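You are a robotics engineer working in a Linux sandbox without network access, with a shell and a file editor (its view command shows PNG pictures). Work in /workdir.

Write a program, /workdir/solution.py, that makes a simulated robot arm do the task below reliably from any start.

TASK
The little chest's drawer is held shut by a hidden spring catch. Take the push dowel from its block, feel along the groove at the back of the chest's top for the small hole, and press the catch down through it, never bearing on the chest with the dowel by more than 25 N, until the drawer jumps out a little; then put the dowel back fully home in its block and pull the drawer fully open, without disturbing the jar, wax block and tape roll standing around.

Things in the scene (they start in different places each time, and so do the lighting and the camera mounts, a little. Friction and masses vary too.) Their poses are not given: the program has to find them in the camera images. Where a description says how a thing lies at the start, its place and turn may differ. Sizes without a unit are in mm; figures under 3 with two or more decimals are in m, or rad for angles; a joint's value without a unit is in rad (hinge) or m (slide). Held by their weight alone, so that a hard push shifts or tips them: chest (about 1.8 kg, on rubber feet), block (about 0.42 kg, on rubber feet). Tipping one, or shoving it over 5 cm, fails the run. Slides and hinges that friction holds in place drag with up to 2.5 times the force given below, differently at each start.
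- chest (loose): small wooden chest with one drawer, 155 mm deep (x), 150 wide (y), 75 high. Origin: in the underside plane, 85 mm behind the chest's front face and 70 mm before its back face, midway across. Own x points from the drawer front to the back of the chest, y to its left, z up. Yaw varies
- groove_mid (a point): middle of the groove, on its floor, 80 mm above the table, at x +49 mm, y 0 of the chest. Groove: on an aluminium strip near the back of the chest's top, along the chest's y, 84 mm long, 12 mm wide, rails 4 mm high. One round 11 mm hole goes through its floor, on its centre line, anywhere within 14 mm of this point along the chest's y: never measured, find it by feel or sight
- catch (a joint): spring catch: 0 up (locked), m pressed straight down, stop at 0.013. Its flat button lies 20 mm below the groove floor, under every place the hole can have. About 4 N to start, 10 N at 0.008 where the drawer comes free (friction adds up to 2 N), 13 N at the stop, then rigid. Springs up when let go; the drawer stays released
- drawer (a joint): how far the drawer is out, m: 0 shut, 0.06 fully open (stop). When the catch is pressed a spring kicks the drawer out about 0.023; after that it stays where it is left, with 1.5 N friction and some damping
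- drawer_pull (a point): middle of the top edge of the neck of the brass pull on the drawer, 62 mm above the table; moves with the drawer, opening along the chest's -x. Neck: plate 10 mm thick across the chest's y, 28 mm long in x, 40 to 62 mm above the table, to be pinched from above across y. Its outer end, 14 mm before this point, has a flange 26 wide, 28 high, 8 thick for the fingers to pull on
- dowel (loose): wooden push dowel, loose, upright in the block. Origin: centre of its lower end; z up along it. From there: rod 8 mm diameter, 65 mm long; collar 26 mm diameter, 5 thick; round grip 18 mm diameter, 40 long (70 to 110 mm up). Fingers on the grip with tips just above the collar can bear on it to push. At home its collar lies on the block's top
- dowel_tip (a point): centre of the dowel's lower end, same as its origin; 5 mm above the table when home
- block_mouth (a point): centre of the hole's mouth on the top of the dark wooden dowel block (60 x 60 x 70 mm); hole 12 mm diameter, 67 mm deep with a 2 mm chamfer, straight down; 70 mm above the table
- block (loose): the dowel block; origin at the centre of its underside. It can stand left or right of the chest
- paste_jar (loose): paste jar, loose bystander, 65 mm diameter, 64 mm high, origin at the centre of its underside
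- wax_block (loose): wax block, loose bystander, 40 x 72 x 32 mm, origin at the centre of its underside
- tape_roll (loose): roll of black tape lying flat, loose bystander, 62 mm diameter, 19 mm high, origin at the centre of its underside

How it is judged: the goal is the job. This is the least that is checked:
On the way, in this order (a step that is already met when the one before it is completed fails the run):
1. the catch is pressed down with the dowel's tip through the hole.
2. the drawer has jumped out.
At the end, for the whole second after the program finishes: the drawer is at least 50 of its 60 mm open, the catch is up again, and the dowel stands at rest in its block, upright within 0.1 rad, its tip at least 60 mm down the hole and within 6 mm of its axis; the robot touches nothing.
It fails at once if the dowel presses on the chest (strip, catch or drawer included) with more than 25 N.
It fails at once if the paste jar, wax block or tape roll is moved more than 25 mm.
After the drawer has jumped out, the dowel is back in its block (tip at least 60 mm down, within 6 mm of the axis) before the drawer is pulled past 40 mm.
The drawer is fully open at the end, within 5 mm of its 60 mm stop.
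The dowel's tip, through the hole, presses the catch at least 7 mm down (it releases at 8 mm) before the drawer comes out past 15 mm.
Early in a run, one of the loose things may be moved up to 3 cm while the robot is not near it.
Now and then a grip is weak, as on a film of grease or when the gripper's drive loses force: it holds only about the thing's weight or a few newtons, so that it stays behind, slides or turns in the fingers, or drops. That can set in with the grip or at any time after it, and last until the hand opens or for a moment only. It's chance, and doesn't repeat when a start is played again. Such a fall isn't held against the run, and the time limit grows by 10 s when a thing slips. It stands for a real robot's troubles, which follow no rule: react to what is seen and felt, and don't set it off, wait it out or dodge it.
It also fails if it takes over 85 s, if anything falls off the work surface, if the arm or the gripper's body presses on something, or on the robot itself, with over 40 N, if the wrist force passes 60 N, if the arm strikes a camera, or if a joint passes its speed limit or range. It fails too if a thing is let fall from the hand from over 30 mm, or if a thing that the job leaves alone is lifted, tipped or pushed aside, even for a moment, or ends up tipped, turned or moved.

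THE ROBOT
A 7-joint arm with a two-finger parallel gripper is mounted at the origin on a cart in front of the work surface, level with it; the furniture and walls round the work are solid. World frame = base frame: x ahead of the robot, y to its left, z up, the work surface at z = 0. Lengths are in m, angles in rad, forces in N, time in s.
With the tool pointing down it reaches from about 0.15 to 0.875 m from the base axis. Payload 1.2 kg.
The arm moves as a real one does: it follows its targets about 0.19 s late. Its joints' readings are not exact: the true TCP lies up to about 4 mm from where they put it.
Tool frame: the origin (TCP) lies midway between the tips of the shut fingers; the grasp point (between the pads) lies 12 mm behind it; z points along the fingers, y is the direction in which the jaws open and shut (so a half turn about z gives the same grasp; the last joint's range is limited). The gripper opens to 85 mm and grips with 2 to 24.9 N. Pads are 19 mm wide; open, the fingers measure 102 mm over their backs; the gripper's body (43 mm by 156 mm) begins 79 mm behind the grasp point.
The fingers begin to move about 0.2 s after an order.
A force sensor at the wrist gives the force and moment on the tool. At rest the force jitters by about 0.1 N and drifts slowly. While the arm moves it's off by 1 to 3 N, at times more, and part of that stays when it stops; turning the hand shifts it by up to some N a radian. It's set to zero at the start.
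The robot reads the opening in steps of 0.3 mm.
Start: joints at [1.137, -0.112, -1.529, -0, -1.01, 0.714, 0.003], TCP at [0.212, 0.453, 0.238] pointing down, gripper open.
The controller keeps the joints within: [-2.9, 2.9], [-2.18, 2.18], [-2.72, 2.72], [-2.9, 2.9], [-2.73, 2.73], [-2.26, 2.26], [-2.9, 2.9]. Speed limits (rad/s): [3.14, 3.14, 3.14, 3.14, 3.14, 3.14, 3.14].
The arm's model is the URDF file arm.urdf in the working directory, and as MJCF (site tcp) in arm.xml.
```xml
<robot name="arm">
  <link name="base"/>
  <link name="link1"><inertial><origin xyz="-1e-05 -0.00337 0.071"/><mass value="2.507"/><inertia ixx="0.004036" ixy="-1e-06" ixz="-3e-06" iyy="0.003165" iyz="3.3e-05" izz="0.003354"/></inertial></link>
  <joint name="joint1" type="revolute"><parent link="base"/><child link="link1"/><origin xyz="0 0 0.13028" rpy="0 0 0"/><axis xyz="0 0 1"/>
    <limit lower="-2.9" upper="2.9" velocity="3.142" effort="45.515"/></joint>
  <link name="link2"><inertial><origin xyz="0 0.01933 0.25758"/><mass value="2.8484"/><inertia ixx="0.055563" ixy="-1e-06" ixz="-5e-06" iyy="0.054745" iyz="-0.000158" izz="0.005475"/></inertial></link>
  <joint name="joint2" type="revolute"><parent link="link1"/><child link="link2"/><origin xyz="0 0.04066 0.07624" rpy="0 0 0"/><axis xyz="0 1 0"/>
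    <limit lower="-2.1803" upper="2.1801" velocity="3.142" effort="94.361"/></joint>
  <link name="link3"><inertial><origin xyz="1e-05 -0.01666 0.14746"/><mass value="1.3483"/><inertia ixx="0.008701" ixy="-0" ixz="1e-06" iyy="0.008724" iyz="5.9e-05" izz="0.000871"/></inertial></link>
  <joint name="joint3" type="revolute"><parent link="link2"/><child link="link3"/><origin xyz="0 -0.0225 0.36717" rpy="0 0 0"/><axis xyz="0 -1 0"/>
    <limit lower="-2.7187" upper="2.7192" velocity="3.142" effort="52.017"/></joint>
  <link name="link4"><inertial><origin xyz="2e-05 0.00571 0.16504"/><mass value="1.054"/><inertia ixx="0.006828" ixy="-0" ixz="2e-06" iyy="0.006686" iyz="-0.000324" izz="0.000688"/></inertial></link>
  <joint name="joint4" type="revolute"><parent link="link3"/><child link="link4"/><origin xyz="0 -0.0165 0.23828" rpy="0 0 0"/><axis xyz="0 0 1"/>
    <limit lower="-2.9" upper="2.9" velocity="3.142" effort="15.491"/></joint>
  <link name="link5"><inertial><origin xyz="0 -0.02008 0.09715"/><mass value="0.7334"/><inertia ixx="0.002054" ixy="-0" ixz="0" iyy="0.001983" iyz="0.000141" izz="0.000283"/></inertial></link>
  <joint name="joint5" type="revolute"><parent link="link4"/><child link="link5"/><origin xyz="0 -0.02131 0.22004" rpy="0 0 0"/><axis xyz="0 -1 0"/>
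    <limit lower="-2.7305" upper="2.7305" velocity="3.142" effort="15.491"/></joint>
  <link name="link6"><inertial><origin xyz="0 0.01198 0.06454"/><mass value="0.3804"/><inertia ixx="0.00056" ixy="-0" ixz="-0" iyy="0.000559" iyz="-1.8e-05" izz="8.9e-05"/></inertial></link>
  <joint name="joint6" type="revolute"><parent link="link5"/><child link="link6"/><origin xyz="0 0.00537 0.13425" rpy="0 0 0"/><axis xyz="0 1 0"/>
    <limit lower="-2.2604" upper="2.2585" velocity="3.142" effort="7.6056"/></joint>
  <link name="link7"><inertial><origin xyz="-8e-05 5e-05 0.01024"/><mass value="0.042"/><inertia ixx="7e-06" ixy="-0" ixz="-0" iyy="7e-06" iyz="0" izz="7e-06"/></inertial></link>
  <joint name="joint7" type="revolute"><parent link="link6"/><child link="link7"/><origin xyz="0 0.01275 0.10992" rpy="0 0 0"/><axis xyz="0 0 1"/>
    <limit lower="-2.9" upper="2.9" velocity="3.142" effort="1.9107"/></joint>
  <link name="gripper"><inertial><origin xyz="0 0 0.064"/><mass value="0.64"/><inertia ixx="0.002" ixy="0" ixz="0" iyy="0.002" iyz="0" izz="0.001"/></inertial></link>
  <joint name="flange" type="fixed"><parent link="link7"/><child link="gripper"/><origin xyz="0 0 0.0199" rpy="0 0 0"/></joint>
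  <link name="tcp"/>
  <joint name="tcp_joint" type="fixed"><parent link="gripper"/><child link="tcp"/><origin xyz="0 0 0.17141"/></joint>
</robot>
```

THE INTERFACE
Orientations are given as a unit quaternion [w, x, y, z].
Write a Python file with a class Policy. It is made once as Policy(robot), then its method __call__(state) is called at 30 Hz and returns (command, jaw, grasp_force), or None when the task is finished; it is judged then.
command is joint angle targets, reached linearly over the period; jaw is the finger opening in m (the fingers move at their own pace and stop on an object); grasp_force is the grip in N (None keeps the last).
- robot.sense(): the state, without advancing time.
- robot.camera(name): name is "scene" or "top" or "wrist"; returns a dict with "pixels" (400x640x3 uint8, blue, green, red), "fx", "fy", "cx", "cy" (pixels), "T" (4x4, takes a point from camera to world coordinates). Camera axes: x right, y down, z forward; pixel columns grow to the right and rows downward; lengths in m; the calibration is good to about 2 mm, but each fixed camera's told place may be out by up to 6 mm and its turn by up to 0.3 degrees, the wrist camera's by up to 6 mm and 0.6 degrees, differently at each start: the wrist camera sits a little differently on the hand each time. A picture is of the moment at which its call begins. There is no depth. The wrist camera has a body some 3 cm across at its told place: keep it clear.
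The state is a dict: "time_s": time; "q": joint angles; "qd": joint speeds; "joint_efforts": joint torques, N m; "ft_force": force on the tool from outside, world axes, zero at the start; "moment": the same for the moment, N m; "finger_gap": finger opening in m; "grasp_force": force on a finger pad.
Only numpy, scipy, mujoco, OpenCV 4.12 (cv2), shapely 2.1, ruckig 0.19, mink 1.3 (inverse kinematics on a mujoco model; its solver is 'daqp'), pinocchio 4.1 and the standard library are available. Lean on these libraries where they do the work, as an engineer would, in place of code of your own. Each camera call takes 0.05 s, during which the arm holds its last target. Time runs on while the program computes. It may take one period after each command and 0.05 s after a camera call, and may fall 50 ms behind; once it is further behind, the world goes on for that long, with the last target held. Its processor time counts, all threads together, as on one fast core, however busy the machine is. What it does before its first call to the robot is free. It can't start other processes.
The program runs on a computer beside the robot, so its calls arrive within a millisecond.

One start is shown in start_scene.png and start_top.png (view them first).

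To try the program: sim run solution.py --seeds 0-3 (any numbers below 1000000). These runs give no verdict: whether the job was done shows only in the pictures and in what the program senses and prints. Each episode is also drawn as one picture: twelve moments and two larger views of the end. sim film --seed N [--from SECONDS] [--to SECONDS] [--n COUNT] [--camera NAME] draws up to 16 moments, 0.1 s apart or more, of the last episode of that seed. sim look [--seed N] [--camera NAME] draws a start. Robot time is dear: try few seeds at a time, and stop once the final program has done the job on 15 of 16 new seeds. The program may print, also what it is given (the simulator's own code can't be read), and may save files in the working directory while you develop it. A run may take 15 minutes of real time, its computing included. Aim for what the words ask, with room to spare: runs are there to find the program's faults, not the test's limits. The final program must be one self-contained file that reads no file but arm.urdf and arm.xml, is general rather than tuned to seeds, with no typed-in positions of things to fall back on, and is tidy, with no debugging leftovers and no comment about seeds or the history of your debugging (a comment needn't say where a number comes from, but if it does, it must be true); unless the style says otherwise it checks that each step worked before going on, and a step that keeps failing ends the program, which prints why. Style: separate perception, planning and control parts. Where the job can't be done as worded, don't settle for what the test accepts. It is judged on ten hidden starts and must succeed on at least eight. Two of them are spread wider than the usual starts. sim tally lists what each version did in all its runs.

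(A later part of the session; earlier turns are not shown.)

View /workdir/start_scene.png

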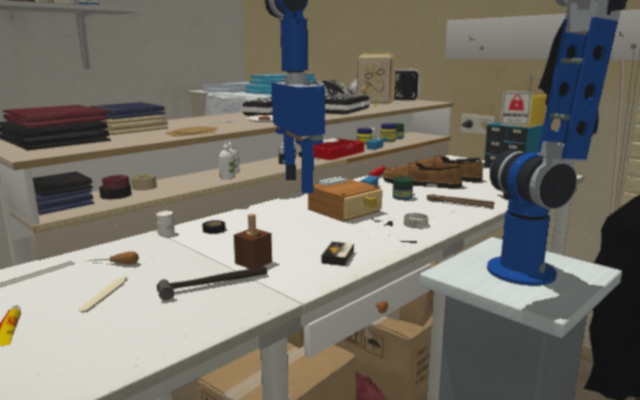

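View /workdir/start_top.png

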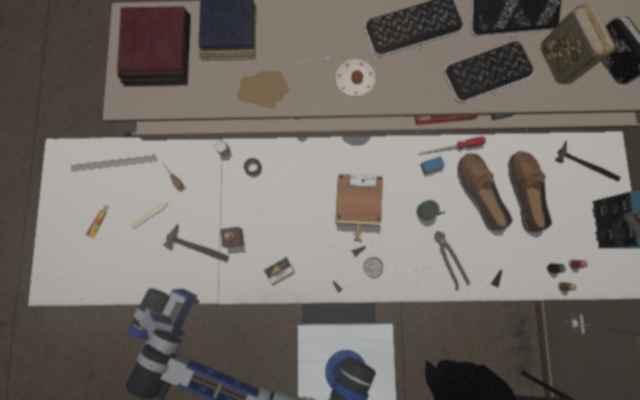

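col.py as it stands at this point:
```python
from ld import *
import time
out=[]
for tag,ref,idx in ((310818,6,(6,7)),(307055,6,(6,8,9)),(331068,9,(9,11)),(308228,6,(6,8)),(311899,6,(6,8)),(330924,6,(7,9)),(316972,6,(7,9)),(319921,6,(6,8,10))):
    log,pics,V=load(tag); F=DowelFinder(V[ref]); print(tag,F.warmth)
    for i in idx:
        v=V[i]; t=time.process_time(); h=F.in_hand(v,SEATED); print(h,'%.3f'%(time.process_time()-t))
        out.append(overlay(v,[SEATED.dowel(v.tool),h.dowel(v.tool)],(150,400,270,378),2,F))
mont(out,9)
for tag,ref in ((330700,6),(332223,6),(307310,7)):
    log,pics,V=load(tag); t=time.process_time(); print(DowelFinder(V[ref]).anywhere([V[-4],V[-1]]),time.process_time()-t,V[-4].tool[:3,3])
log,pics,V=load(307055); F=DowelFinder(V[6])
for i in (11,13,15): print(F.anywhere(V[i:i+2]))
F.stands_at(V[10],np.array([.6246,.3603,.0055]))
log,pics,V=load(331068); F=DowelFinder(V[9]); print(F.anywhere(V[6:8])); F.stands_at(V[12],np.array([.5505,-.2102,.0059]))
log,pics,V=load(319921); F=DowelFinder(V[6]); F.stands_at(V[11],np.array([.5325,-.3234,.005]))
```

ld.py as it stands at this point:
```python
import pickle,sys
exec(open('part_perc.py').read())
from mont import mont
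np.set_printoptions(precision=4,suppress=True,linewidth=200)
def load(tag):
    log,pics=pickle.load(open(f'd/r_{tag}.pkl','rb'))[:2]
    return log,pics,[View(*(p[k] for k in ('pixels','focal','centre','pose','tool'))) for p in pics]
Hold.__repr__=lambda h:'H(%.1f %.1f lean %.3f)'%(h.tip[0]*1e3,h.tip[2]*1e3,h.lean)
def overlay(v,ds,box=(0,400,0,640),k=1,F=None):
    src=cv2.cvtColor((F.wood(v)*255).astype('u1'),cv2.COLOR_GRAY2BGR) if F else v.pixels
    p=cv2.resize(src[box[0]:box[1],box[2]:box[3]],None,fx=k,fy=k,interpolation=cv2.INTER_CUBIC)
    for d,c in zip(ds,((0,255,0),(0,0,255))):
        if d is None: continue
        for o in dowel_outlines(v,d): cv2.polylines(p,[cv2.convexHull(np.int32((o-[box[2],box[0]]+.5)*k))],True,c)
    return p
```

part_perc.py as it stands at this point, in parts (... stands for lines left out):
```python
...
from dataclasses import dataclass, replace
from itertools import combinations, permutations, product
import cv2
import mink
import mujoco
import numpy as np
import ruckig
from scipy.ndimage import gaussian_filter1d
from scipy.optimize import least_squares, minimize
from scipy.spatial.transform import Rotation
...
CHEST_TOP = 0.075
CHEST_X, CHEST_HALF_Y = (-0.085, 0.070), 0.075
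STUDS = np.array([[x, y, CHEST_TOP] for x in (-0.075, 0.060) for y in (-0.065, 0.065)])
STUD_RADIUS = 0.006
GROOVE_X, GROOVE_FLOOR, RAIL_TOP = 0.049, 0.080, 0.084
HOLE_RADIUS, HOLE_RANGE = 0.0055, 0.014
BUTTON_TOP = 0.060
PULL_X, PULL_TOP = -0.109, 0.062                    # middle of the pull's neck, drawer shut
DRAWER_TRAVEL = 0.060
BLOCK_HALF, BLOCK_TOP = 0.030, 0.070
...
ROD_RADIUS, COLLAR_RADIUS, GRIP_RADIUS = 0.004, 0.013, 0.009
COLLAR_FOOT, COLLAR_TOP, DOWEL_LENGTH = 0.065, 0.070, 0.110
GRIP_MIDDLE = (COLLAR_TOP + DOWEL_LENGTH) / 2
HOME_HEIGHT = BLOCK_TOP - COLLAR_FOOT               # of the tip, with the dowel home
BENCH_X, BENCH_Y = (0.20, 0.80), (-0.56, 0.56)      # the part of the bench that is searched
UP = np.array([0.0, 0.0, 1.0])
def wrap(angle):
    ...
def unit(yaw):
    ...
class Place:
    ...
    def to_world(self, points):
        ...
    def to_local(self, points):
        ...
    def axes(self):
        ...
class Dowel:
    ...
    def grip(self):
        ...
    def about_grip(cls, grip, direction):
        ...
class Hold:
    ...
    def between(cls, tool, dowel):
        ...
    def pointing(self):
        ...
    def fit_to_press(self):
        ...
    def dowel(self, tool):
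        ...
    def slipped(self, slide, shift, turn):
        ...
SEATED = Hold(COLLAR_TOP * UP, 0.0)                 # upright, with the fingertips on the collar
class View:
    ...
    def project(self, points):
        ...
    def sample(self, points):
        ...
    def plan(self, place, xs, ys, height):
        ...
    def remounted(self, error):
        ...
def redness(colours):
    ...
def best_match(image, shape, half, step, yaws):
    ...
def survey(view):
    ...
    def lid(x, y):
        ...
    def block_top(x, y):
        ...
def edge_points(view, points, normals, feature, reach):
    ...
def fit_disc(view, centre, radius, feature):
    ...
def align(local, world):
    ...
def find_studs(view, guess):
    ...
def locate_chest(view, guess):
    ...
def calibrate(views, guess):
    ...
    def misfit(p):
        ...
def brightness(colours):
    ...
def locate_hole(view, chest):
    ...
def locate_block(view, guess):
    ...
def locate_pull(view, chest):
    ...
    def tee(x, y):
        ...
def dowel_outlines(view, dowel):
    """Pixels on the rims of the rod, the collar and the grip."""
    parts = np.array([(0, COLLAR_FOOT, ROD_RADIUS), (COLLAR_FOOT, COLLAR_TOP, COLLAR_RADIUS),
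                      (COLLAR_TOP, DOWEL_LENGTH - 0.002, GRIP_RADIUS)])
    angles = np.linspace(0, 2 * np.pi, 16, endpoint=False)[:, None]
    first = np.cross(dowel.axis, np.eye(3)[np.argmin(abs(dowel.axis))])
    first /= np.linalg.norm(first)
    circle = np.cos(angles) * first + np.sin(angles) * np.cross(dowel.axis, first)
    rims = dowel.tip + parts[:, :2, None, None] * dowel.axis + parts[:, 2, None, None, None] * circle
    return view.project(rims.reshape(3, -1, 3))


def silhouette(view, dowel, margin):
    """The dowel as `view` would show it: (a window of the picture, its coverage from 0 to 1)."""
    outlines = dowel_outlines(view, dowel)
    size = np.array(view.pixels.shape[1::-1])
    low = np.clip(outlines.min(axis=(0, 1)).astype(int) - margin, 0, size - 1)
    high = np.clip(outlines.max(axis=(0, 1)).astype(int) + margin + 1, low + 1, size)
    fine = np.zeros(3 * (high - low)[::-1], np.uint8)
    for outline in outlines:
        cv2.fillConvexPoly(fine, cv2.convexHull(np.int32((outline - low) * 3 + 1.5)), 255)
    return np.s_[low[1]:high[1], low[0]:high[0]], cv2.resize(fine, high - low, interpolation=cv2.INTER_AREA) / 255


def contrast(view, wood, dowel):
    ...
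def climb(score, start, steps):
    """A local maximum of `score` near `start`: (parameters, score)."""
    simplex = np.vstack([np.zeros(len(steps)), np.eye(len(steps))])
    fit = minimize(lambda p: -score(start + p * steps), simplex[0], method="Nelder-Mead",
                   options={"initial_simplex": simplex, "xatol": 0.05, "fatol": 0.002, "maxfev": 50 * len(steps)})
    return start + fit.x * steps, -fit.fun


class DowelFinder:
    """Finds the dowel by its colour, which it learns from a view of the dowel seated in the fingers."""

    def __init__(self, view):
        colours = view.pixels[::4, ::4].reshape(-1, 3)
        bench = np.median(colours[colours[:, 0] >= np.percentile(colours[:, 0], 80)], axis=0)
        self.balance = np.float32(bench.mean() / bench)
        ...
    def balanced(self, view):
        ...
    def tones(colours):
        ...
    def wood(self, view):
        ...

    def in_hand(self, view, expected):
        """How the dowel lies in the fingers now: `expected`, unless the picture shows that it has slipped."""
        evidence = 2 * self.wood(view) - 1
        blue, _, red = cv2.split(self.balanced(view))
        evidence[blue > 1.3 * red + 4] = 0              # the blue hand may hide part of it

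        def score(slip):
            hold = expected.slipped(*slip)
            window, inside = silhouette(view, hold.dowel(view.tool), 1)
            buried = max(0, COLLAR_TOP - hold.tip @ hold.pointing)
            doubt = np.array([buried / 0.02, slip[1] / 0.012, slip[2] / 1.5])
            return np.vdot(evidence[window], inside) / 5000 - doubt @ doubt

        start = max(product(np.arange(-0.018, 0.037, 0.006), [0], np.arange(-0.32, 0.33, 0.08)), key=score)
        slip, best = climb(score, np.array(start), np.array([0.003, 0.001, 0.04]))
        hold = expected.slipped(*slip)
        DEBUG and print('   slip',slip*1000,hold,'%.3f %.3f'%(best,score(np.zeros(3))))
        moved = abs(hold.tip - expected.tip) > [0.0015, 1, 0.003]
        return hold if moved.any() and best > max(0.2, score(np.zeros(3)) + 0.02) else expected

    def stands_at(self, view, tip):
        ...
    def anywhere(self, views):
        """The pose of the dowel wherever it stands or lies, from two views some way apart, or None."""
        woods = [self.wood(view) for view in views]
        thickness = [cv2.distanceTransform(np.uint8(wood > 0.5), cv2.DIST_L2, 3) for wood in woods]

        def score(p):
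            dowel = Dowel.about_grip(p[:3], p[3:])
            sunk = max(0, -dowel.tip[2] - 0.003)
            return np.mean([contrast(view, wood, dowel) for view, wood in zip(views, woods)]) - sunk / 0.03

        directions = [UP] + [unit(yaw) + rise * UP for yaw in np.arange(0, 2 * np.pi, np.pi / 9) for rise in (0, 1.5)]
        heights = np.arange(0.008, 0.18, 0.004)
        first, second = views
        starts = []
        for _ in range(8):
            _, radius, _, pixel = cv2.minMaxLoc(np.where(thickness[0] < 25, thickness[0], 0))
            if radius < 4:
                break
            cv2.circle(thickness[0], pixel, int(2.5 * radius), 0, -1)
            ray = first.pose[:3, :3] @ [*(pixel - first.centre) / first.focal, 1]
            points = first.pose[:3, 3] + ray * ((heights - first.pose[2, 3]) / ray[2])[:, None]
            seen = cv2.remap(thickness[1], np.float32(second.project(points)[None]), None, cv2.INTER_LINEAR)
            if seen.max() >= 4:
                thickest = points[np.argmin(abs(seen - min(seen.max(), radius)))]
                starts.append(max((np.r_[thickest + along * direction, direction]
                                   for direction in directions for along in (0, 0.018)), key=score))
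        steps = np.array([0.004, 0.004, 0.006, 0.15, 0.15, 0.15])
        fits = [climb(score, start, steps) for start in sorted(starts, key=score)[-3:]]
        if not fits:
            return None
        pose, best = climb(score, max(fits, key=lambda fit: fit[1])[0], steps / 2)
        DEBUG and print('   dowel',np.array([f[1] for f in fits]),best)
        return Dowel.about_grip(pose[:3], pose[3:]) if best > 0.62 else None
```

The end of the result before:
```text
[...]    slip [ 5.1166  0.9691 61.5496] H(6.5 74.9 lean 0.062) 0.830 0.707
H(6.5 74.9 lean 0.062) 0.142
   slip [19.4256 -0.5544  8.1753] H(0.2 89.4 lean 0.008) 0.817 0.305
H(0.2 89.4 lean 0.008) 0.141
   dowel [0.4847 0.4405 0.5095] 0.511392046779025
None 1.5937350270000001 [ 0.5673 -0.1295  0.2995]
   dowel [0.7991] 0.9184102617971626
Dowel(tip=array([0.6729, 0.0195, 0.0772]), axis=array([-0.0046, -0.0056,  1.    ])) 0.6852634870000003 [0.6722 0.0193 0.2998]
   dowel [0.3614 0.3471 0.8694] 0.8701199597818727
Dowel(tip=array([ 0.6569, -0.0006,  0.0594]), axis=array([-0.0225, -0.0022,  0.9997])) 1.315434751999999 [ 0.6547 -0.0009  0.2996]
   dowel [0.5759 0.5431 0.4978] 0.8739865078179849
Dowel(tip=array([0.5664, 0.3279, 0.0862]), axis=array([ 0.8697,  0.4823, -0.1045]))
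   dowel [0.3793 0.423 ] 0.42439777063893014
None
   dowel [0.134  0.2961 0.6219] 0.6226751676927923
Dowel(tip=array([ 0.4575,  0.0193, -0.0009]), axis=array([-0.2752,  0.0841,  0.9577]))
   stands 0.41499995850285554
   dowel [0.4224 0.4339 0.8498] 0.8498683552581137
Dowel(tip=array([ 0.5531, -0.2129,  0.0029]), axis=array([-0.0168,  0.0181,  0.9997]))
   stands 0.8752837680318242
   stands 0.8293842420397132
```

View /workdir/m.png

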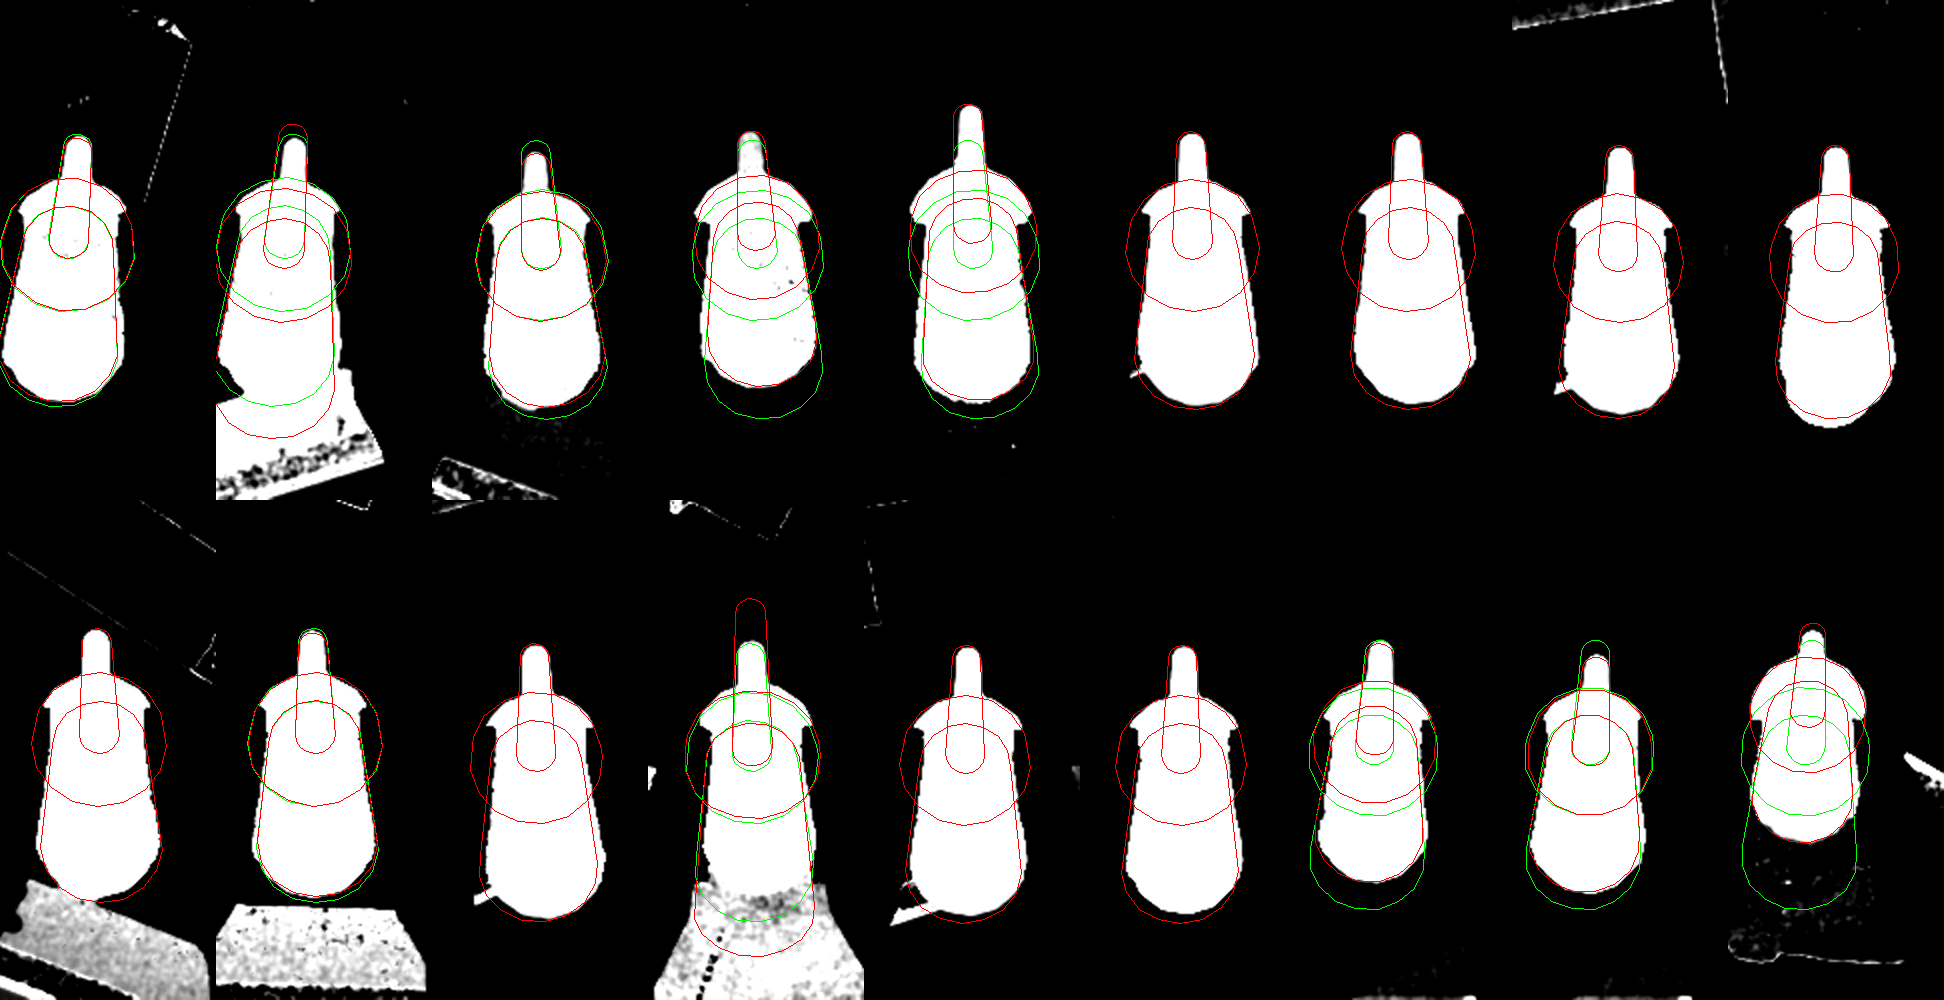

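```bash
cd /workdir; python3 - <<'E'
s=open('part_perc.py').read()
s=s.replace("fine = np.zeros(3 * (high","fine = np.zeros(2 * (high").replace("np.int32((outline - low) * 3 + 1.5)), 255)","np.int32((outline - low) * 2 + 1)), 255)")
s=s.replace("cv2.resize(fine, high - low, interpolation=cv2.INTER_AREA) / 255","cv2.resize(fine, high - low, interpolation=cv2.INTER_AREA) / np.float32(255)")
s=s.replace("    circle = np.cos(angles) * first + np.sin(angles) * np.cross(dowel.axis, first)","    circle = 0.96 * (np.cos(angles) * first + np.sin(angles) * np.cross(dowel.axis, first))")
s=s.replace("""              # the blue hand may hide part of it
""","""              # the blue hand may hide part of it
        # Behind the grip lie shoes and shelves of much the same colour, so a match counts for little there.
        behind = evidence[int(view.project(view.tool[:3, 3])[1]):]
        behind *= np.where(behind > 0, 0.05, 0.2)
""")
s=s.replace("/ 5000 - doubt @ doubt","/ 2000 - doubt @ doubt").replace("if best > 0.62 else None","if best > 0.7 else None")
open('part_perc.py','w').write(s)
E
python3 col.py
```

View /workdir/m.png

```text
310818 0.5571778
   slip [ 3.3919  0.6474 14.8763] H(2.0 73.4 lean 0.015) 0.799 0.761
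H(2.0 73.4 lean 0.015) 0.038
   slip [ 5.151   1.1488 26.7446] H(3.6 75.1 lean 0.027) 0.745 0.708
H(3.6 75.1 lean 0.027) 0.034
307055 0.5434516
   slip [ 5.2457  0.6907 54.5034] H(5.6 75.1 lean 0.055) 0.710 0.617
H(5.6 75.1 lean 0.055) 0.031
   slip [18.223   0.9179 24.6323] H(3.1 88.2 lean 0.025) 0.966 0.682
H(3.1 88.2 lean 0.025) 0.032
   slip [ 14.2867   0.0896 -75.9204] H(-6.7 84.0 lean -0.076) 1.195 0.788
H(-6.7 84.0 lean -0.076) 0.029
331068 0.5591041
   slip [ 1.1258 -0.2984 15.4881] H(1.1 71.1 lean 0.015) 0.806 0.791
H(0.0 70.0 lean 0.000) 0.029
   slip [ 2.1752  0.0739 12.3622] H(1.2 72.2 lean 0.012) 0.799 0.776
H(0.0 70.0 lean 0.000) 0.029
308228 0.6051852
   slip [ 1.7024 -0.119  15.9842] H(1.3 71.7 lean 0.016) 0.759 0.741
H(0.0 70.0 lean 0.000) 0.032
   slip [ 3.671   0.4858 14.9032] H(1.8 73.7 lean 0.015) 0.773 0.757
H(0.0 70.0 lean 0.000) 0.033
311899 0.5704835
   slip [ 2.7515  0.5339 11.7312] H(1.6 72.7 lean 0.012) 0.821 0.799
H(1.6 72.7 lean 0.012) 0.033
   slip [ 2.6716  0.2227 13.8792] H(1.5 72.7 lean 0.014) 0.806 0.781
H(0.0 70.0 lean 0.000) 0.032
330924 0.62218636
   slip [ 0.734  -0.1821 11.0355] H(0.8 70.7 lean 0.011) 0.796 0.787
H(0.0 70.0 lean 0.000) 0.028
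   slip [ 7.933  -0.3569 19.932 ] H(1.4 77.9 lean 0.020) 0.907 0.819
H(1.4 77.9 lean 0.020) 0.030
316972 0.55288625
   slip [ 1.9009 -0.2933 18.5726] H(1.4 71.9 lean 0.019) 0.789 0.763
H(0.0 70.0 lean 0.000) 0.032
   slip [ 3.0001  0.0954 16.6051] H(1.6 73.0 lean 0.017) 0.793 0.753
H(1.6 73.0 lean 0.017) 0.032
319921 0.57267725
   slip [11.1399  1.3425 24.1975] H(3.5 81.1 lean 0.024) 0.806 0.676
H(3.5 81.1 lean 0.024) 0.033
   slip [ 5.8417  0.8921 60.6011] H(6.3 75.7 lean 0.061) 0.710 0.596
H(6.3 75.7 lean 0.061) 0.030
   slip [26.4457 -0.4553 54.6947] H(4.5 96.3 lean 0.055) 1.188 0.634
H(4.5 96.3 lean 0.055) 0.034
   dowel [0.4577 0.4465 0.4927] 0.49599358439445496
None 0.3035457530000001 [ 0.5673 -0.1295  0.2995]
   dowel [0.892] 0.8924070596694946
Dowel(tip=array([0.6728, 0.0192, 0.0819]), axis=array([-0.0059, -0.002 ,  1.    ])) 0.13028748099999987 [0.6722 0.0193 0.2998]
   dowel [0.3057 0.3499 0.8672] 0.8694491982460022
Dowel(tip=array([0.6575, 0.0004, 0.0623]), axis=array([-0.0305, -0.0144,  0.9994])) 0.306507646 [ 0.6547 -0.0009  0.2996]
   dowel [0.3262 0.4999 0.5027] 0.5068151354789734
None
   dowel [0.3811 0.4323] 0.43631118535995483
None
   dowel [0.1282 0.2939 0.5691] 0.574787437915802
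None
   stands 0.4062233
   dowel [0.4042 0.4163 0.8522] 0.8538426160812378
Dowel(tip=array([ 0.553 , -0.2119,  0.0027]), axis=array([-0.0134,  0.0054,  0.9999]))
   stands 0.8508105
   stands 0.7933004
```

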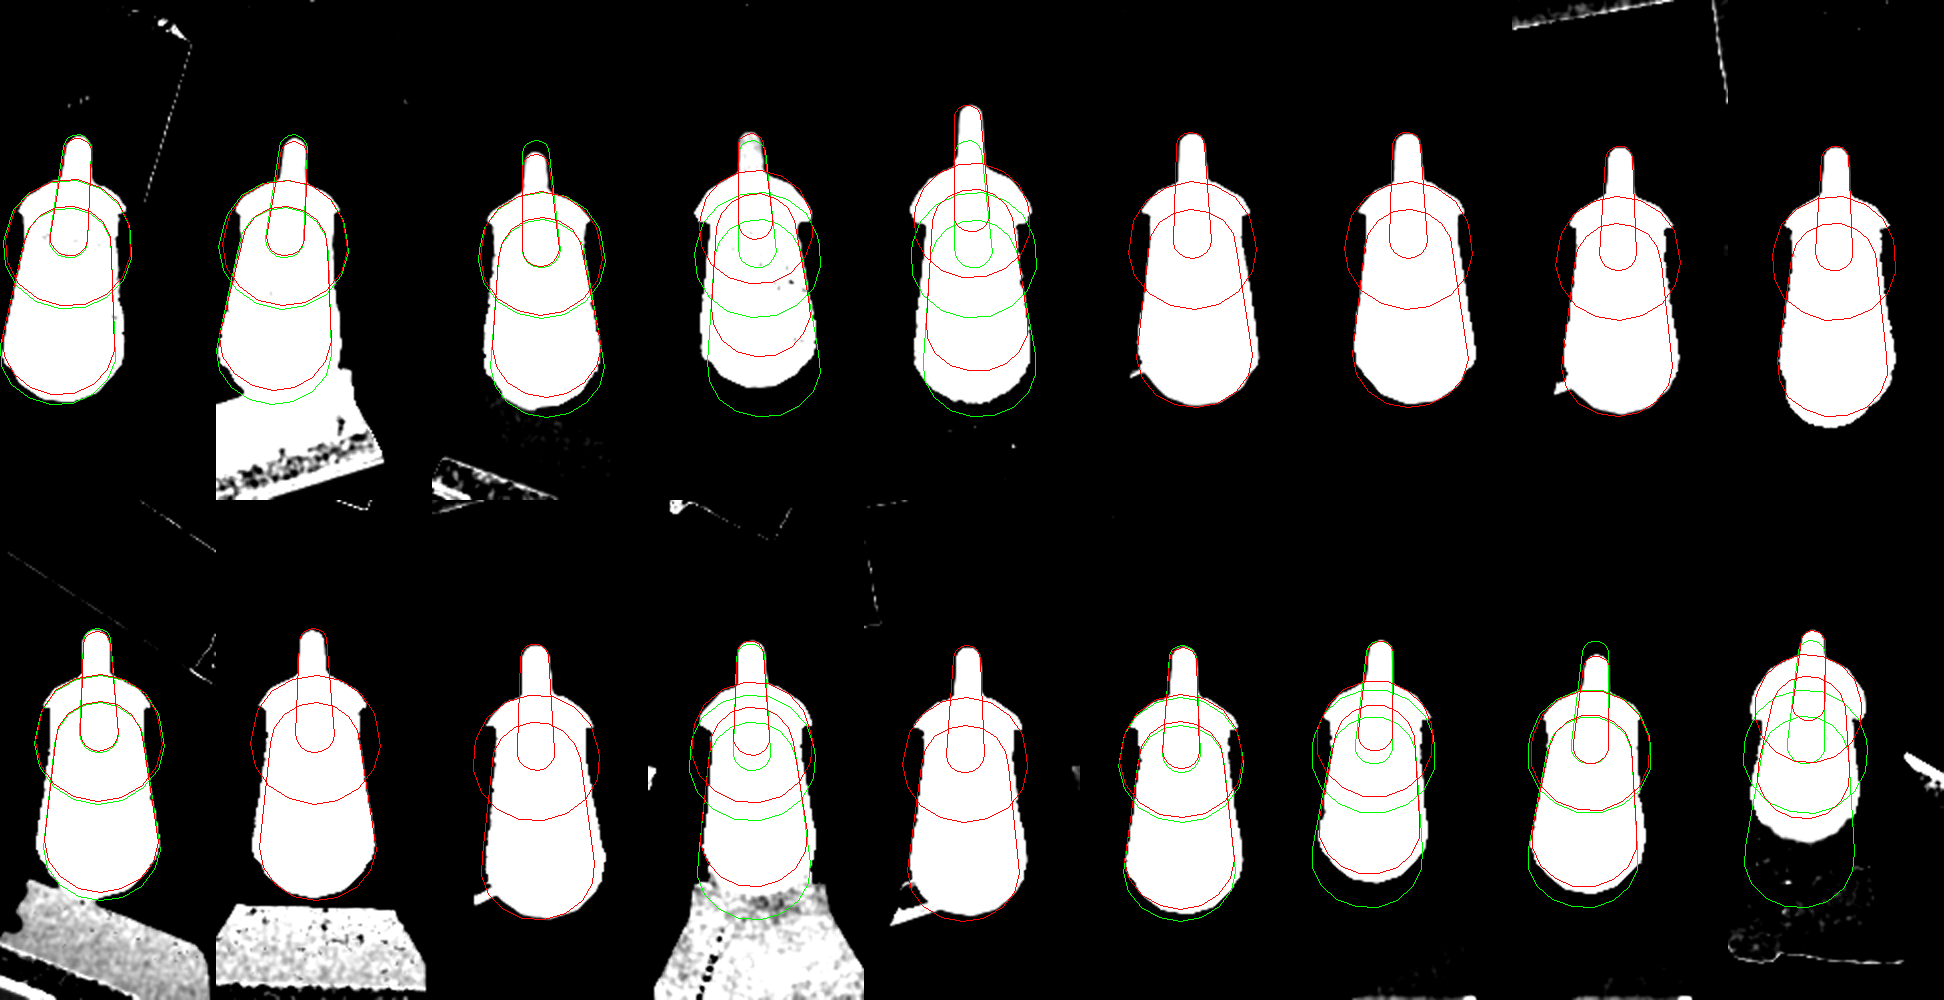

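```bash
cd /workdir; python3 - <<'E'
s=open('part_perc.py').read()
a=s.index("        evidence = 2 * self.wood(view) - 1"); b=s.index("        def score(slip):")
s=s[:a]+'''        evidence = 2 * self.wood(view) - 1
        blue, _, red = cv2.split(self.balanced(view))
        # The blue fingers and black pads may hide the dowel, and shoes and shelves of much
        # the same colour may lie behind its grip: none of these counts either way.
        evidence[((blue > 1.3 * red + 4) | (red < 50)) & (evidence < 0)] = 0
        evidence[int(view.project(view.tool[:3, 3])[1]) + 40:] = 0

'''+s[b:]
a=s.index("        directions = [UP]"); b=s.index("        steps = np.array([0.004, 0.004, 0.006")
s=s[:a]+'''        starts = [start for pixel in thick_spots(woods[0]) for start in poses_along_ray(views, woods, pixel)]
'''+s[b:]
s=s.replace('''        thickness = [cv2.distanceTransform(np.uint8(wood > 0.5), cv2.DIST_L2, 3) for wood in woods]
''','')
s=s.replace("class DowelFinder:",'''def thick_spots(wood):
    """Pixels in the middle of patches of `wood` about as thick as the dowel's grip, thickest first."""
    thickness = cv2.distanceTransform(np.uint8(wood > 0.5), cv2.DIST_L2, 3)
    thickness[(thickness > 25) | (thickness < cv2.dilate(thickness, np.ones((5, 5))))] = 0
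    for _ in range(10):
        _, radius, _, pixel = cv2.minMaxLoc(thickness)
        if radius < 5:
            return
        cv2.circle(thickness, pixel, int(3 * radius), 0, -1)
        yield pixel


def poses_along_ray(views, woods, pixel):
    """The best standing, leaning and lying (grip, axis) for a dowel thickest at `pixel` of the first view."""
    camera = views[0].pose[:3, 3]
    ray = views[0].pose[:3, :3] @ [*(pixel - views[0].centre) / views[0].focal, 1]
    spots = camera + ray * ((np.arange(0.008, 0.18, 0.005) - camera[2]) / ray[2])[:, None]
    woods = [cv2.GaussianBlur(wood, (0, 0), 3) for wood in woods]
    level = np.array([unit(yaw) for yaw in np.linspace(0, 2 * np.pi, 72, endpoint=False)])
    for axes in (UP[None], 0.6 * level[::3] + 0.8 * UP, level):
        axes = np.tile(axes, (2 * len(spots), 1))
        count = len(axes) // 2
        grips = np.tile(np.repeat(spots, count // len(spots), axis=0), (2, 1))
        grips[count:] += (GRIP_MIDDLE - COLLAR_TOP) * axes[count:]
        spines = grips[:, None] + (np.linspace(0, DOWEL_LENGTH, 12)[:, None] - GRIP_MIDDLE) * axes[:, None]
        cover = sum(cv2.remap(wood, np.float32(view.project(spines)), None, cv2.INTER_LINEAR).sum(axis=1)
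                    for view, wood in zip(views, woods))
        yield np.r_[grips[cover.argmax()], axes[cover.argmax()]]


class DowelFinder:''')
s=s.replace("sorted(starts, key=score)[-3:]","sorted(starts, key=score)[-4:]")
open('part_perc.py','w').write(s)
E
python3 col.py
```

View /workdir/m.png

```text
310818 0.5571778
   slip [ 2.4961  0.2982 14.4174] H(1.6 72.5 lean 0.014) 1.850 1.834
H(0.0 70.0 lean 0.000) 0.032
   slip [ 1.4749  0.0099 29.4713] H(2.7 71.4 lean 0.029) 1.795 1.773
H(2.7 71.4 lean 0.029) 0.032
307055 0.5434516
   slip [ 3.0811  0.0747 55.3399] H(5.1 72.9 lean 0.055) 1.708 1.653
H(5.1 72.9 lean 0.055) 0.030
   slip [11.6891 -0.3371 19.105 ] H(1.4 81.7 lean 0.019) 1.975 1.834
H(1.4 81.7 lean 0.019) 0.027
   slip [ 12.5373  -0.2191 -72.946 ] H(-6.8 82.3 lean -0.073) 2.164 1.873
H(-6.8 82.3 lean -0.073) 0.029
331068 0.5591041
   slip [-0.1345 -0.4408  9.7662] H(0.4 69.9 lean 0.010) 1.858 1.845
H(0.0 70.0 lean 0.000) 0.031
   slip [ 0.1273 -0.3922 12.3057] H(0.7 70.1 lean 0.012) 1.850 1.838
H(0.0 70.0 lean 0.000) 0.030
308228 0.6051852
   slip [ 1.0796 -0.2578 13.1412] H(0.9 71.1 lean 0.013) 1.775 1.764
H(0.0 70.0 lean 0.000) 0.032
   slip [ 1.822  -0.2343 15.6652] H(1.2 71.8 lean 0.016) 1.780 1.768
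H(0.0 70.0 lean 0.000) 0.031
311899 0.5704835
   slip [1.6582 0.2209 7.178 ] H(0.9 71.7 lean 0.007) 1.892 1.881
H(0.0 70.0 lean 0.000) 0.029
   slip [ 1.3471 -0.0614 15.2524] H(1.3 71.3 lean 0.015) 1.881 1.868
H(0.0 70.0 lean 0.000) 0.030
330924 0.62218636
   slip [ 1.069  -0.0745 12.7736] H(1.1 71.1 lean 0.013) 1.812 1.809
H(0.0 70.0 lean 0.000) 0.028
   slip [ 5.5627 -0.4613 16.374 ] H(1.0 75.6 lean 0.016) 1.928 1.852
H(1.0 75.6 lean 0.016) 0.030
316972 0.55288625
   slip [ 2.0631 -0.2219 18.612 ] H(1.5 72.0 lean 0.019) 1.801 1.790
H(0.0 70.0 lean 0.000) 0.028
   slip [ 1.5107 -0.5212 18.5391] H(1.1 71.5 lean 0.019) 1.809 1.792
H(0.0 70.0 lean 0.000) 0.028
319921 0.57267725
   slip [ 6.2329  0.0385 22.8298] H(2.1 76.2 lean 0.023) 1.821 1.784
H(2.1 76.2 lean 0.023) 0.029
   slip [ 5.8447  0.6509 63.3525] H(6.3 75.7 lean 0.063) 1.731 1.675
H(6.3 75.7 lean 0.063) 0.029
   slip [18.0721 -1.2351  6.0291] H(-0.7 88.1 lean 0.006) 2.031 1.779
H(-0.7 88.1 lean 0.006) 0.032
   dowel [0.5735 0.4198 0.4907 0.5588] 0.5782503485679626
None 0.263627732 [ 0.5673 -0.1295  0.2995]
   dowel [0.3393 0.5818 0.5877 0.7276] 0.7278949022293091
Dowel(tip=array([0.5929, 0.0867, 0.0771]), axis=array([ 0.0082, -0.9991, -0.0415])) 0.2931156960000001 [0.6722 0.0193 0.2998]
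   dowel [0.2768 0.3755 0.2612 0.8291] 0.8631871342658997
Dowel(tip=array([0.6575, 0.0018, 0.0624]), axis=array([-0.0287, -0.0323,  0.9991])) 0.2974486089999999 [ 0.6547 -0.0009  0.2996]
   dowel [0.5473 0.5082 0.8773 0.8677] 0.8782147169113159
Dowel(tip=array([0.5664, 0.3278, 0.0867]), axis=array([ 0.8709,  0.4805, -0.1033]))
   dowel [0.2626 0.4051 0.3543 0.369 ] 0.4050545394420624
None
   dowel [0.1156 0.1346 0.2646 0.3586] 0.35878485441207886
None
   stands 0.4062233
   dowel [0.4031 0.4751 0.5    0.8514] 0.8519150018692017
Dowel(tip=array([ 0.5526, -0.2124,  0.0031]), axis=array([-0.0122,  0.011 ,  0.9999]))
   stands 0.8508105
   stands 0.7933004
```

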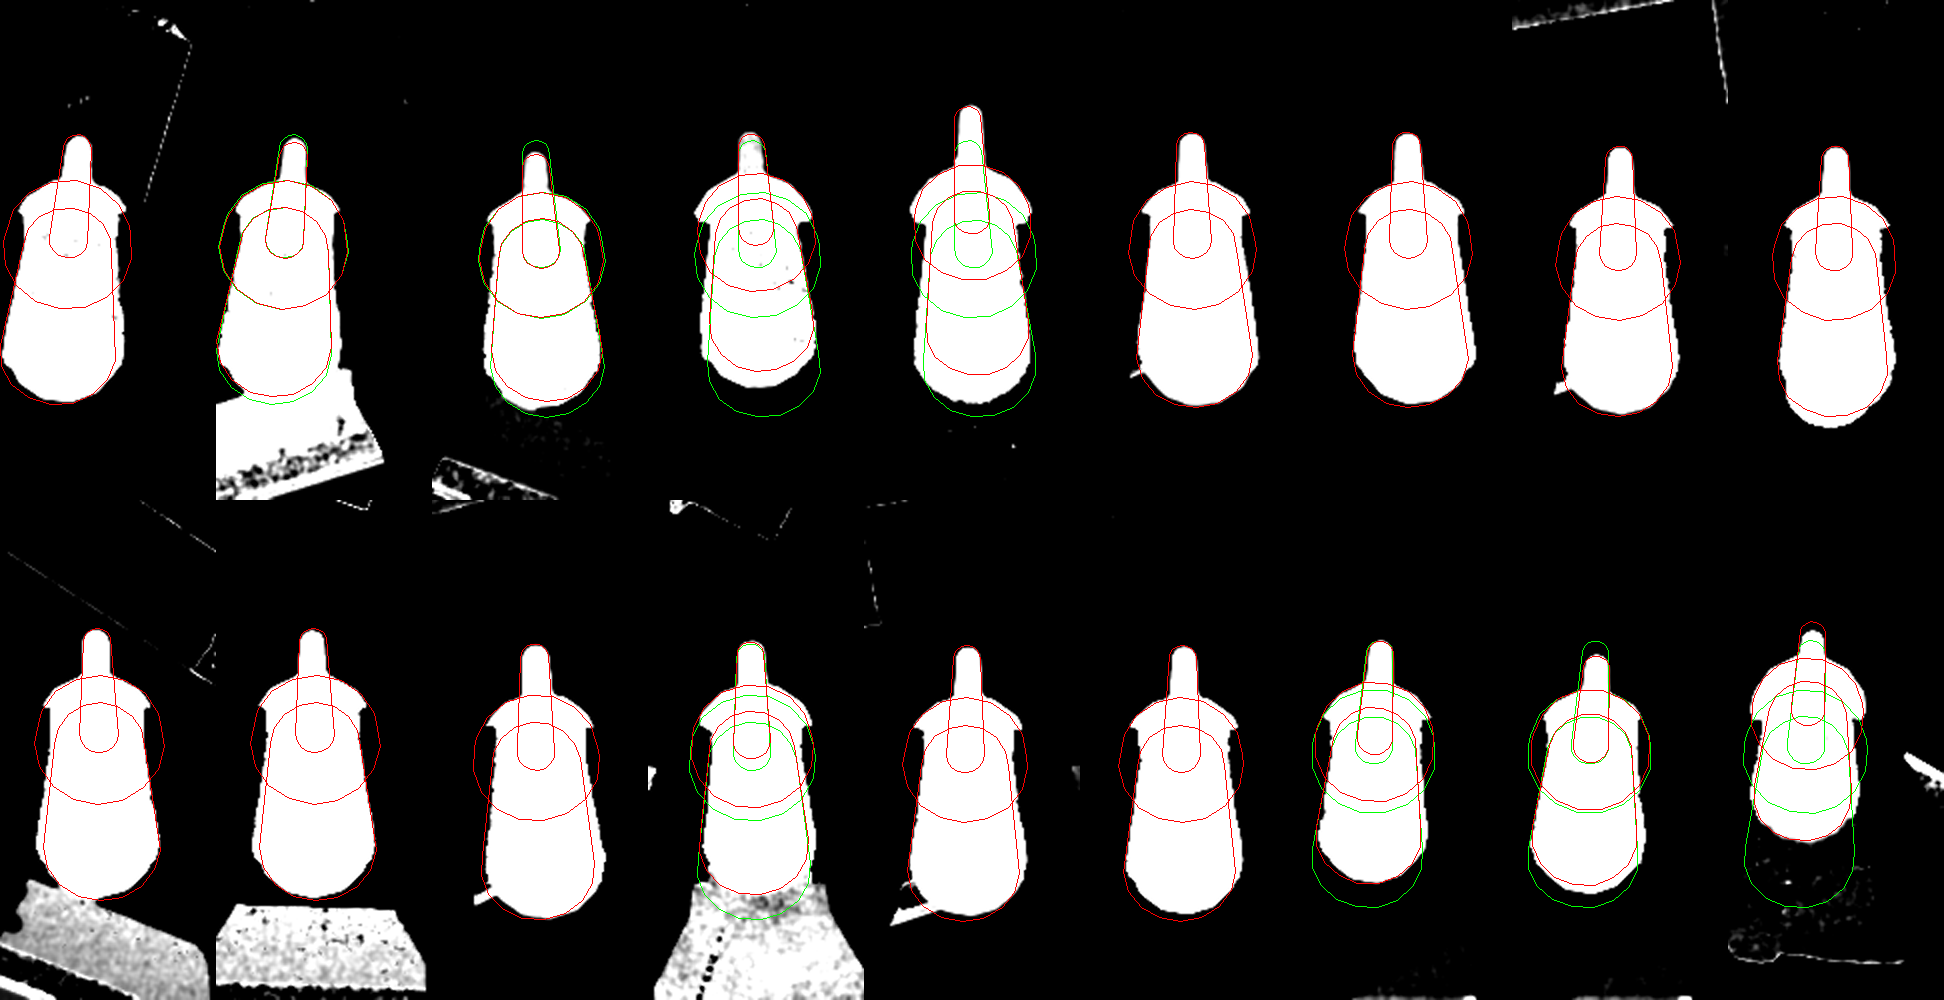

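```bash
cd /workdir; python3 - <<'E'
from ld import *
for tag,a,b,ch in ((311899,36.2,43.6,Place(.5915,.0458,-.1681)),(316972,34.5,38.5,Place(.6438,-.0053,-.2137))):
    log,pics,V=load(tag); print(tag)
    for l in log[::4]:
        t=l['time_s']
        if a<t<b: print('%.2f'%t,(ch.to_local(l['goal'][:3])*1000).round(1),(ch.to_local(l['tool'][:3,3])*1000).round(1),(l['ft_force']@ch.axes()).round(1),'%.1f %.1f'%(l['finger_gap']*1e3,l['grasp_force']))
E
```

```text
311899
36.24 [-131.5   -0.    87.7] [-131.6    0.8   88.1] [-0.6  0.4  0.4] 45.0 0.0
36.38 [-131.5   -0.    84.4] [-131.7    0.8   87.9] [-0.5  0.4  0.1] 45.0 0.0
36.51 [-131.5   -0.    77.7] [-131.5    1.    86.4] [-0.6  0.3  0. ] 45.0 0.0
36.64 [-131.5   -0.    71.1] [-131.6    0.7   81.2] [-0.3  0.2  0.4] 45.0 0.0
36.77 [-131.5   -0.    64.4] [-131.7    0.3   74.8] [-0.1  1.1  0.3] 45.0 0.0
36.91 [-131.5   -0.    57.7] [-131.6    0.1   68.3] [0.  0.1 0.2] 45.0 0.0
37.04 [-131.5   -0.    51.1] [-131.6   -0.    61.7] [-0.7  1.   1. ] 45.0 0.0
37.17 [-131.5   -0.    44.4] [-131.5   -0.1   55. ] [-0.2  0.7  0.1] 45.0 0.0
37.31 [-131.5   -0.    48.4] [-131.5   -0.1   48.4] [-0.1 -0.   0.2] 45.0 0.0
37.44 [-131.5   -0.    48.4] [-133.3   -0.7   44.8] [-0.4 -0.2  0.8] 45.0 0.0
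37.58 [-131.5   -0.    48.4] [-133.1   -0.6   44.4] [-0.4  0.4 -0. ] 45.0 0.0
37.71 [-131.5   -0.    48.4] [-135.    -1.2   44.7] [-0.8 -0.1  0.4] 45.0 0.0
37.84 [-131.5   -0.    48.4] [-132.    -0.2   46.4] [-0.1 -0.4  0.3] 45.0 0.0
37.98 [-131.5   -0.    48.4] [-131.4   -0.    47.5] [-0.6  0.2 -0.4] 45.0 0.0
38.11 [-131.5   -0.    48.4] [-131.4   -0.    48.1] [-0.4  0.3 -0.2] 40.7 0.0
38.24 [-131.5   -0.    48.4] [-131.4   -0.    48.3] [-0.4  0.2 -0.2] 24.5 0.0
38.38 [-131.5   -0.    48.4] [-131.4    0.    48.4] [-0.3  0.6 -0.2] 9.8 24.0
38.51 [-131.5   -0.    48.4] [-131.4    0.    48.4] [-0.4  0.3 -0.2] 9.8 24.0
38.64 [-133.5   -0.    48.4] [-131.4    0.    48.4] [-0.3  0.3 -0.4] 9.8 24.0
38.77 [-137.5   -0.    48.4] [-131.4   -0.    48.6] [ 1.4  0.4 -7.5] 9.8 24.0
38.91 [-141.5   -0.    48.4] [-133.8   -0.    48.7] [ 1.6  0.  -7.7] 9.8 24.0
39.04 [-145.5   -0.    48.4] [-137.9   -0.    48.6] [ 2.3  0.1 -7. ] 9.8 24.0
39.17 [-149.5   -0.    48.4] [-142.4   -0.1   48.7] [ 1.9  0.9 -6.6] 9.8 24.0
39.31 [-153.5   -0.    48.4] [-146.6   -0.1   48.7] [ 2.5  0.3 -6.9] 9.8 24.0
39.44 [-157.5   -0.    48.4] [-150.8   -0.1   48.7] [ 1.8  0.4 -6.9] 9.8 24.0
39.58 [-161.5   -0.    48.4] [-154.8   -0.1   48.6] [ 1.7  0.4 -7.1] 9.8 24.0
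39.71 [-165.5   -0.    48.4] [-158.9   -0.1   48.6] [ 1.8  0.5 -6. ] 9.8 24.0
39.84 [-163.1   -0.    48.4] [-162.9   -0.2   48.6] [ 2.3  0.8 -6.5] 9.8 24.0
39.98 [-164.2   -0.    48.4] [-165.8   -0.1   48.5] [ 0.7  0.  -6. ] 9.8 24.0
40.11 [-165.3   -0.    48.4] [-165.8   -0.2   48.5] [ 0.6  0.5 -6. ] 9.8 24.0
40.24 [-166.3   -0.    48.4] [-165.8   -0.2   48.5] [ 0.7  0.4 -5.9] 9.8 24.0
40.38 [-167.4   -0.    48.4] [-165.8   -0.2   48.5] [ 0.8  0.2 -5.3] 9.8 24.0
40.51 [-168.5   -0.    48.4] [-165.9   -0.2   48.5] [ 1.4  0.6 -5.9] 9.8 24.0
40.64 [-169.5   -0.    48.4] [-167.    -0.2   48.5] [ 1.4  0.3 -5.3] 9.8 24.0
40.77 [-170.6   -0.    48.4] [-168.2   -0.2   48.5] [ 1.2  0.3 -5.6] 9.8 24.0
40.91 [-171.7   -0.    48.4] [-168.8   -0.2   48.5] [ 2.4  1.6 -6.5] 9.8 24.0
41.04 [-172.7   -0.    48.4] [-168.7   -0.2   48.6] [ 4.2  2.  -7.8] 9.8 24.0
41.17 [-173.8   -0.    48.4] [-168.7   -0.2   48.9] [ 4.8  1.5 -8.3] 9.8 24.0
41.31 [-174.9   -0.    48.4] [-168.6   -0.2   49. ] [ 5.3  1.6 -8.2] 9.8 24.0
41.44 [-175.9   -0.    48.4] [-168.7   -0.3   49.3] [ 5.9  1.8 -8.4] 9.8 24.0
41.58 [-177.    -0.    48.4] [-169.4   -1.1   49.4] [ 5.7  1.  -8.6] 9.8 24.0
41.71 [-178.1   -0.    48.4] [-169.8   -1.1   49.6] [ 6.3  0.8 -8.2] 9.8 24.0
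41.84 [-179.1   -0.    48.4] [-171.1   -1.2   49.5] [ 6.2  0.8 -8.5] 9.8 24.0
41.98 [-180.2   -0.    48.4] [-172.1   -1.3   49.6] [ 6.3  0.9 -8.7] 9.8 24.0
42.11 [-181.3   -0.    48.4] [-173.2   -1.3   49.6] [ 6.2  1.  -8.7] 9.8 24.0
42.24 [-182.3   -0.    48.4] [-174.2   -1.3   49.6] [ 5.8  0.7 -8.6] 9.8 24.0
42.38 [-183.4   -0.    48.4] [-175.3   -1.3   49.6] [ 5.8  0.8 -8. ] 9.8 24.0
42.51 [-184.5   -0.    48.4] [-176.4   -1.3   49.6] [ 5.8  0.6 -8.2] 9.8 24.0
42.64 [-176.9   -0.    48.4] [-177.4   -1.4   49.6] [ 5.6  0.5 -8.3] 9.8 24.0
42.77 [-176.9   -0.    48.4] [-177.8   -1.4   48.5] [ 2.8  0.5 -3.4] 9.8 24.0
42.91 [-176.9   -0.    48.4] [-181.9    0.1   48.4] [ 0.1 -0.4 -0.2] 21.7 0.0
43.04 [-176.9   -0.    48.4] [-180.     2.    48.4] [-0.  -0.3  0.1] 38.9 0.0
43.17 [-176.9   -0.    48.4] [-178.5    0.9   48.4] [-0.7 -0.1 -0. ] 44.7 0.0
43.31 [-176.9   -0.    48.5] [-177.5   -0.    48.4] [-0.4 -0.1  0.2] 45.0 0.0
43.44 [-176.9   -0.    55.6] [-177.1   -0.6   48.4] [-0.4 -0.2 -0.2] 45.0 0.0
43.58 [-176.9   -0.    75.2] [-177.2   -0.8   51.1] [ 0.3 -0.5 -0.6] 45.0 0.0
316972
34.59 [-131.5   -1.    45.8] [-131.5   -1.    45.8] [-0.  -0.3 -0.3] 28.8 0.0
34.73 [-131.5   -1.    45.8] [-131.5   -1.    45.8] [ 0.2 -0.5 -0.2] 11.6 0.0
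34.86 [-131.5   -1.    45.8] [-131.5   -0.6   45.8] [-0.3  0.2 -0.3] 9.8 24.0
34.99 [-132.5   -1.    45.8] [-131.5   -0.6   45.8] [-0.2 -0.7 -0.3] 9.8 24.0
35.12 [-136.5   -1.    45.8] [-131.5   -0.6   45.7] [-0.3 -0.7  2.8] 9.8 24.0
35.26 [-140.5   -1.    45.8] [-131.7   -0.6   45.8] [3.1 0.2 1. ] 9.8 24.0
35.39 [-144.5   -1.    45.8] [-135.8   -0.7   45.8] [1.8 0.7 1.6] 9.8 24.0
35.52 [-148.5   -1.    45.8] [-140.6   -0.7   45.8] [1.8 0.6 1.2] 9.8 24.0
35.66 [-152.5   -1.    45.8] [-145.3   -0.7   45.8] [2.8 0.8 0.6] 9.8 24.0
35.79 [-156.5   -1.    45.8] [-149.7   -0.8   45.8] [3.  0.6 1.3] 9.8 24.0
35.92 [-160.5   -1.    45.8] [-153.9   -0.8   45.8] [2.8 0.3 0.5] 9.8 24.0
36.06 [-164.5   -1.    45.8] [-158.    -0.8   45.8] [1.8 0.5 0.7] 9.8 24.0
36.19 [-168.5   -1.    45.8] [-162.1   -0.9   45.8] [2.4 0.8 0.7] 9.8 24.0
36.33 [-164.2   -1.    45.8] [-165.9   -0.9   45.8] [ 1.2 -0.   1.5] 9.8 24.0
36.46 [-165.2   -1.    45.8] [-166.    -0.9   45.8] [ 1.3 -0.3  1.5] 9.8 24.0
36.59 [-166.3   -1.    45.8] [-166.    -0.9   45.8] [1.3 0.  1.5] 9.8 24.0
36.73 [-167.4   -1.    45.8] [-166.    -0.9   45.8] [1.3 0.  1.3] 9.8 24.0
36.86 [-168.4   -1.    45.8] [-166.3   -0.9   45.8] [2.2 0.5 0.8] 9.8 24.0
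36.99 [-169.5   -1.    45.8] [-167.4   -0.9   45.8] [2.1 0.9 0.9] 9.8 24.0
37.12 [-170.6   -1.    45.8] [-168.4   -0.9   45.8] [2.6 1.  0.8] 9.8 24.0
37.26 [-171.6   -1.    45.8] [-169.3   -0.9   45.8] [2.9 1.  0. ] 9.8 24.0
37.39 [-172.7   -1.    45.8] [-169.3   -0.9   45.8] [ 3.2  0.9 -0.7] 9.8 24.0
37.52 [-173.8   -1.    45.8] [-169.3   -0.9   45.8] [ 5.3  1.2 -2.2] 9.8 24.0
37.66 [-174.8   -1.    45.8] [-169.3   -0.9   45.9] [ 6.8  1.4 -3.2] 9.8 24.0
37.79 [-169.3   -1.    45.8] [-169.3   -0.9   45.9] [ 7.8  1.7 -4.5] 9.8 24.0
37.92 [-169.3   -1.    45.8] [-169.3   -0.9   45.8] [5.  0.8 0.8] 9.8 24.0
38.06 [-169.3   -1.    45.8] [-174.4   -0.6   44.3] [1.4 1.8 0.5] 21.7 0.8
38.19 [-169.3   -1.    45.8] [-176.9   -4.1   43.3] [-0.9 -0.1 -0.7] 38.9 0.0
38.33 [-169.3   -1.    45.8] [-171.4   -3.2   44.4] [-0.5  0.2  0.3] 44.7 0.0
38.46 [-169.3   -1.    45.8] [-170.6   -2.    45.1] [-0.1 -0.5 -0.2] 45.0 0.0
```

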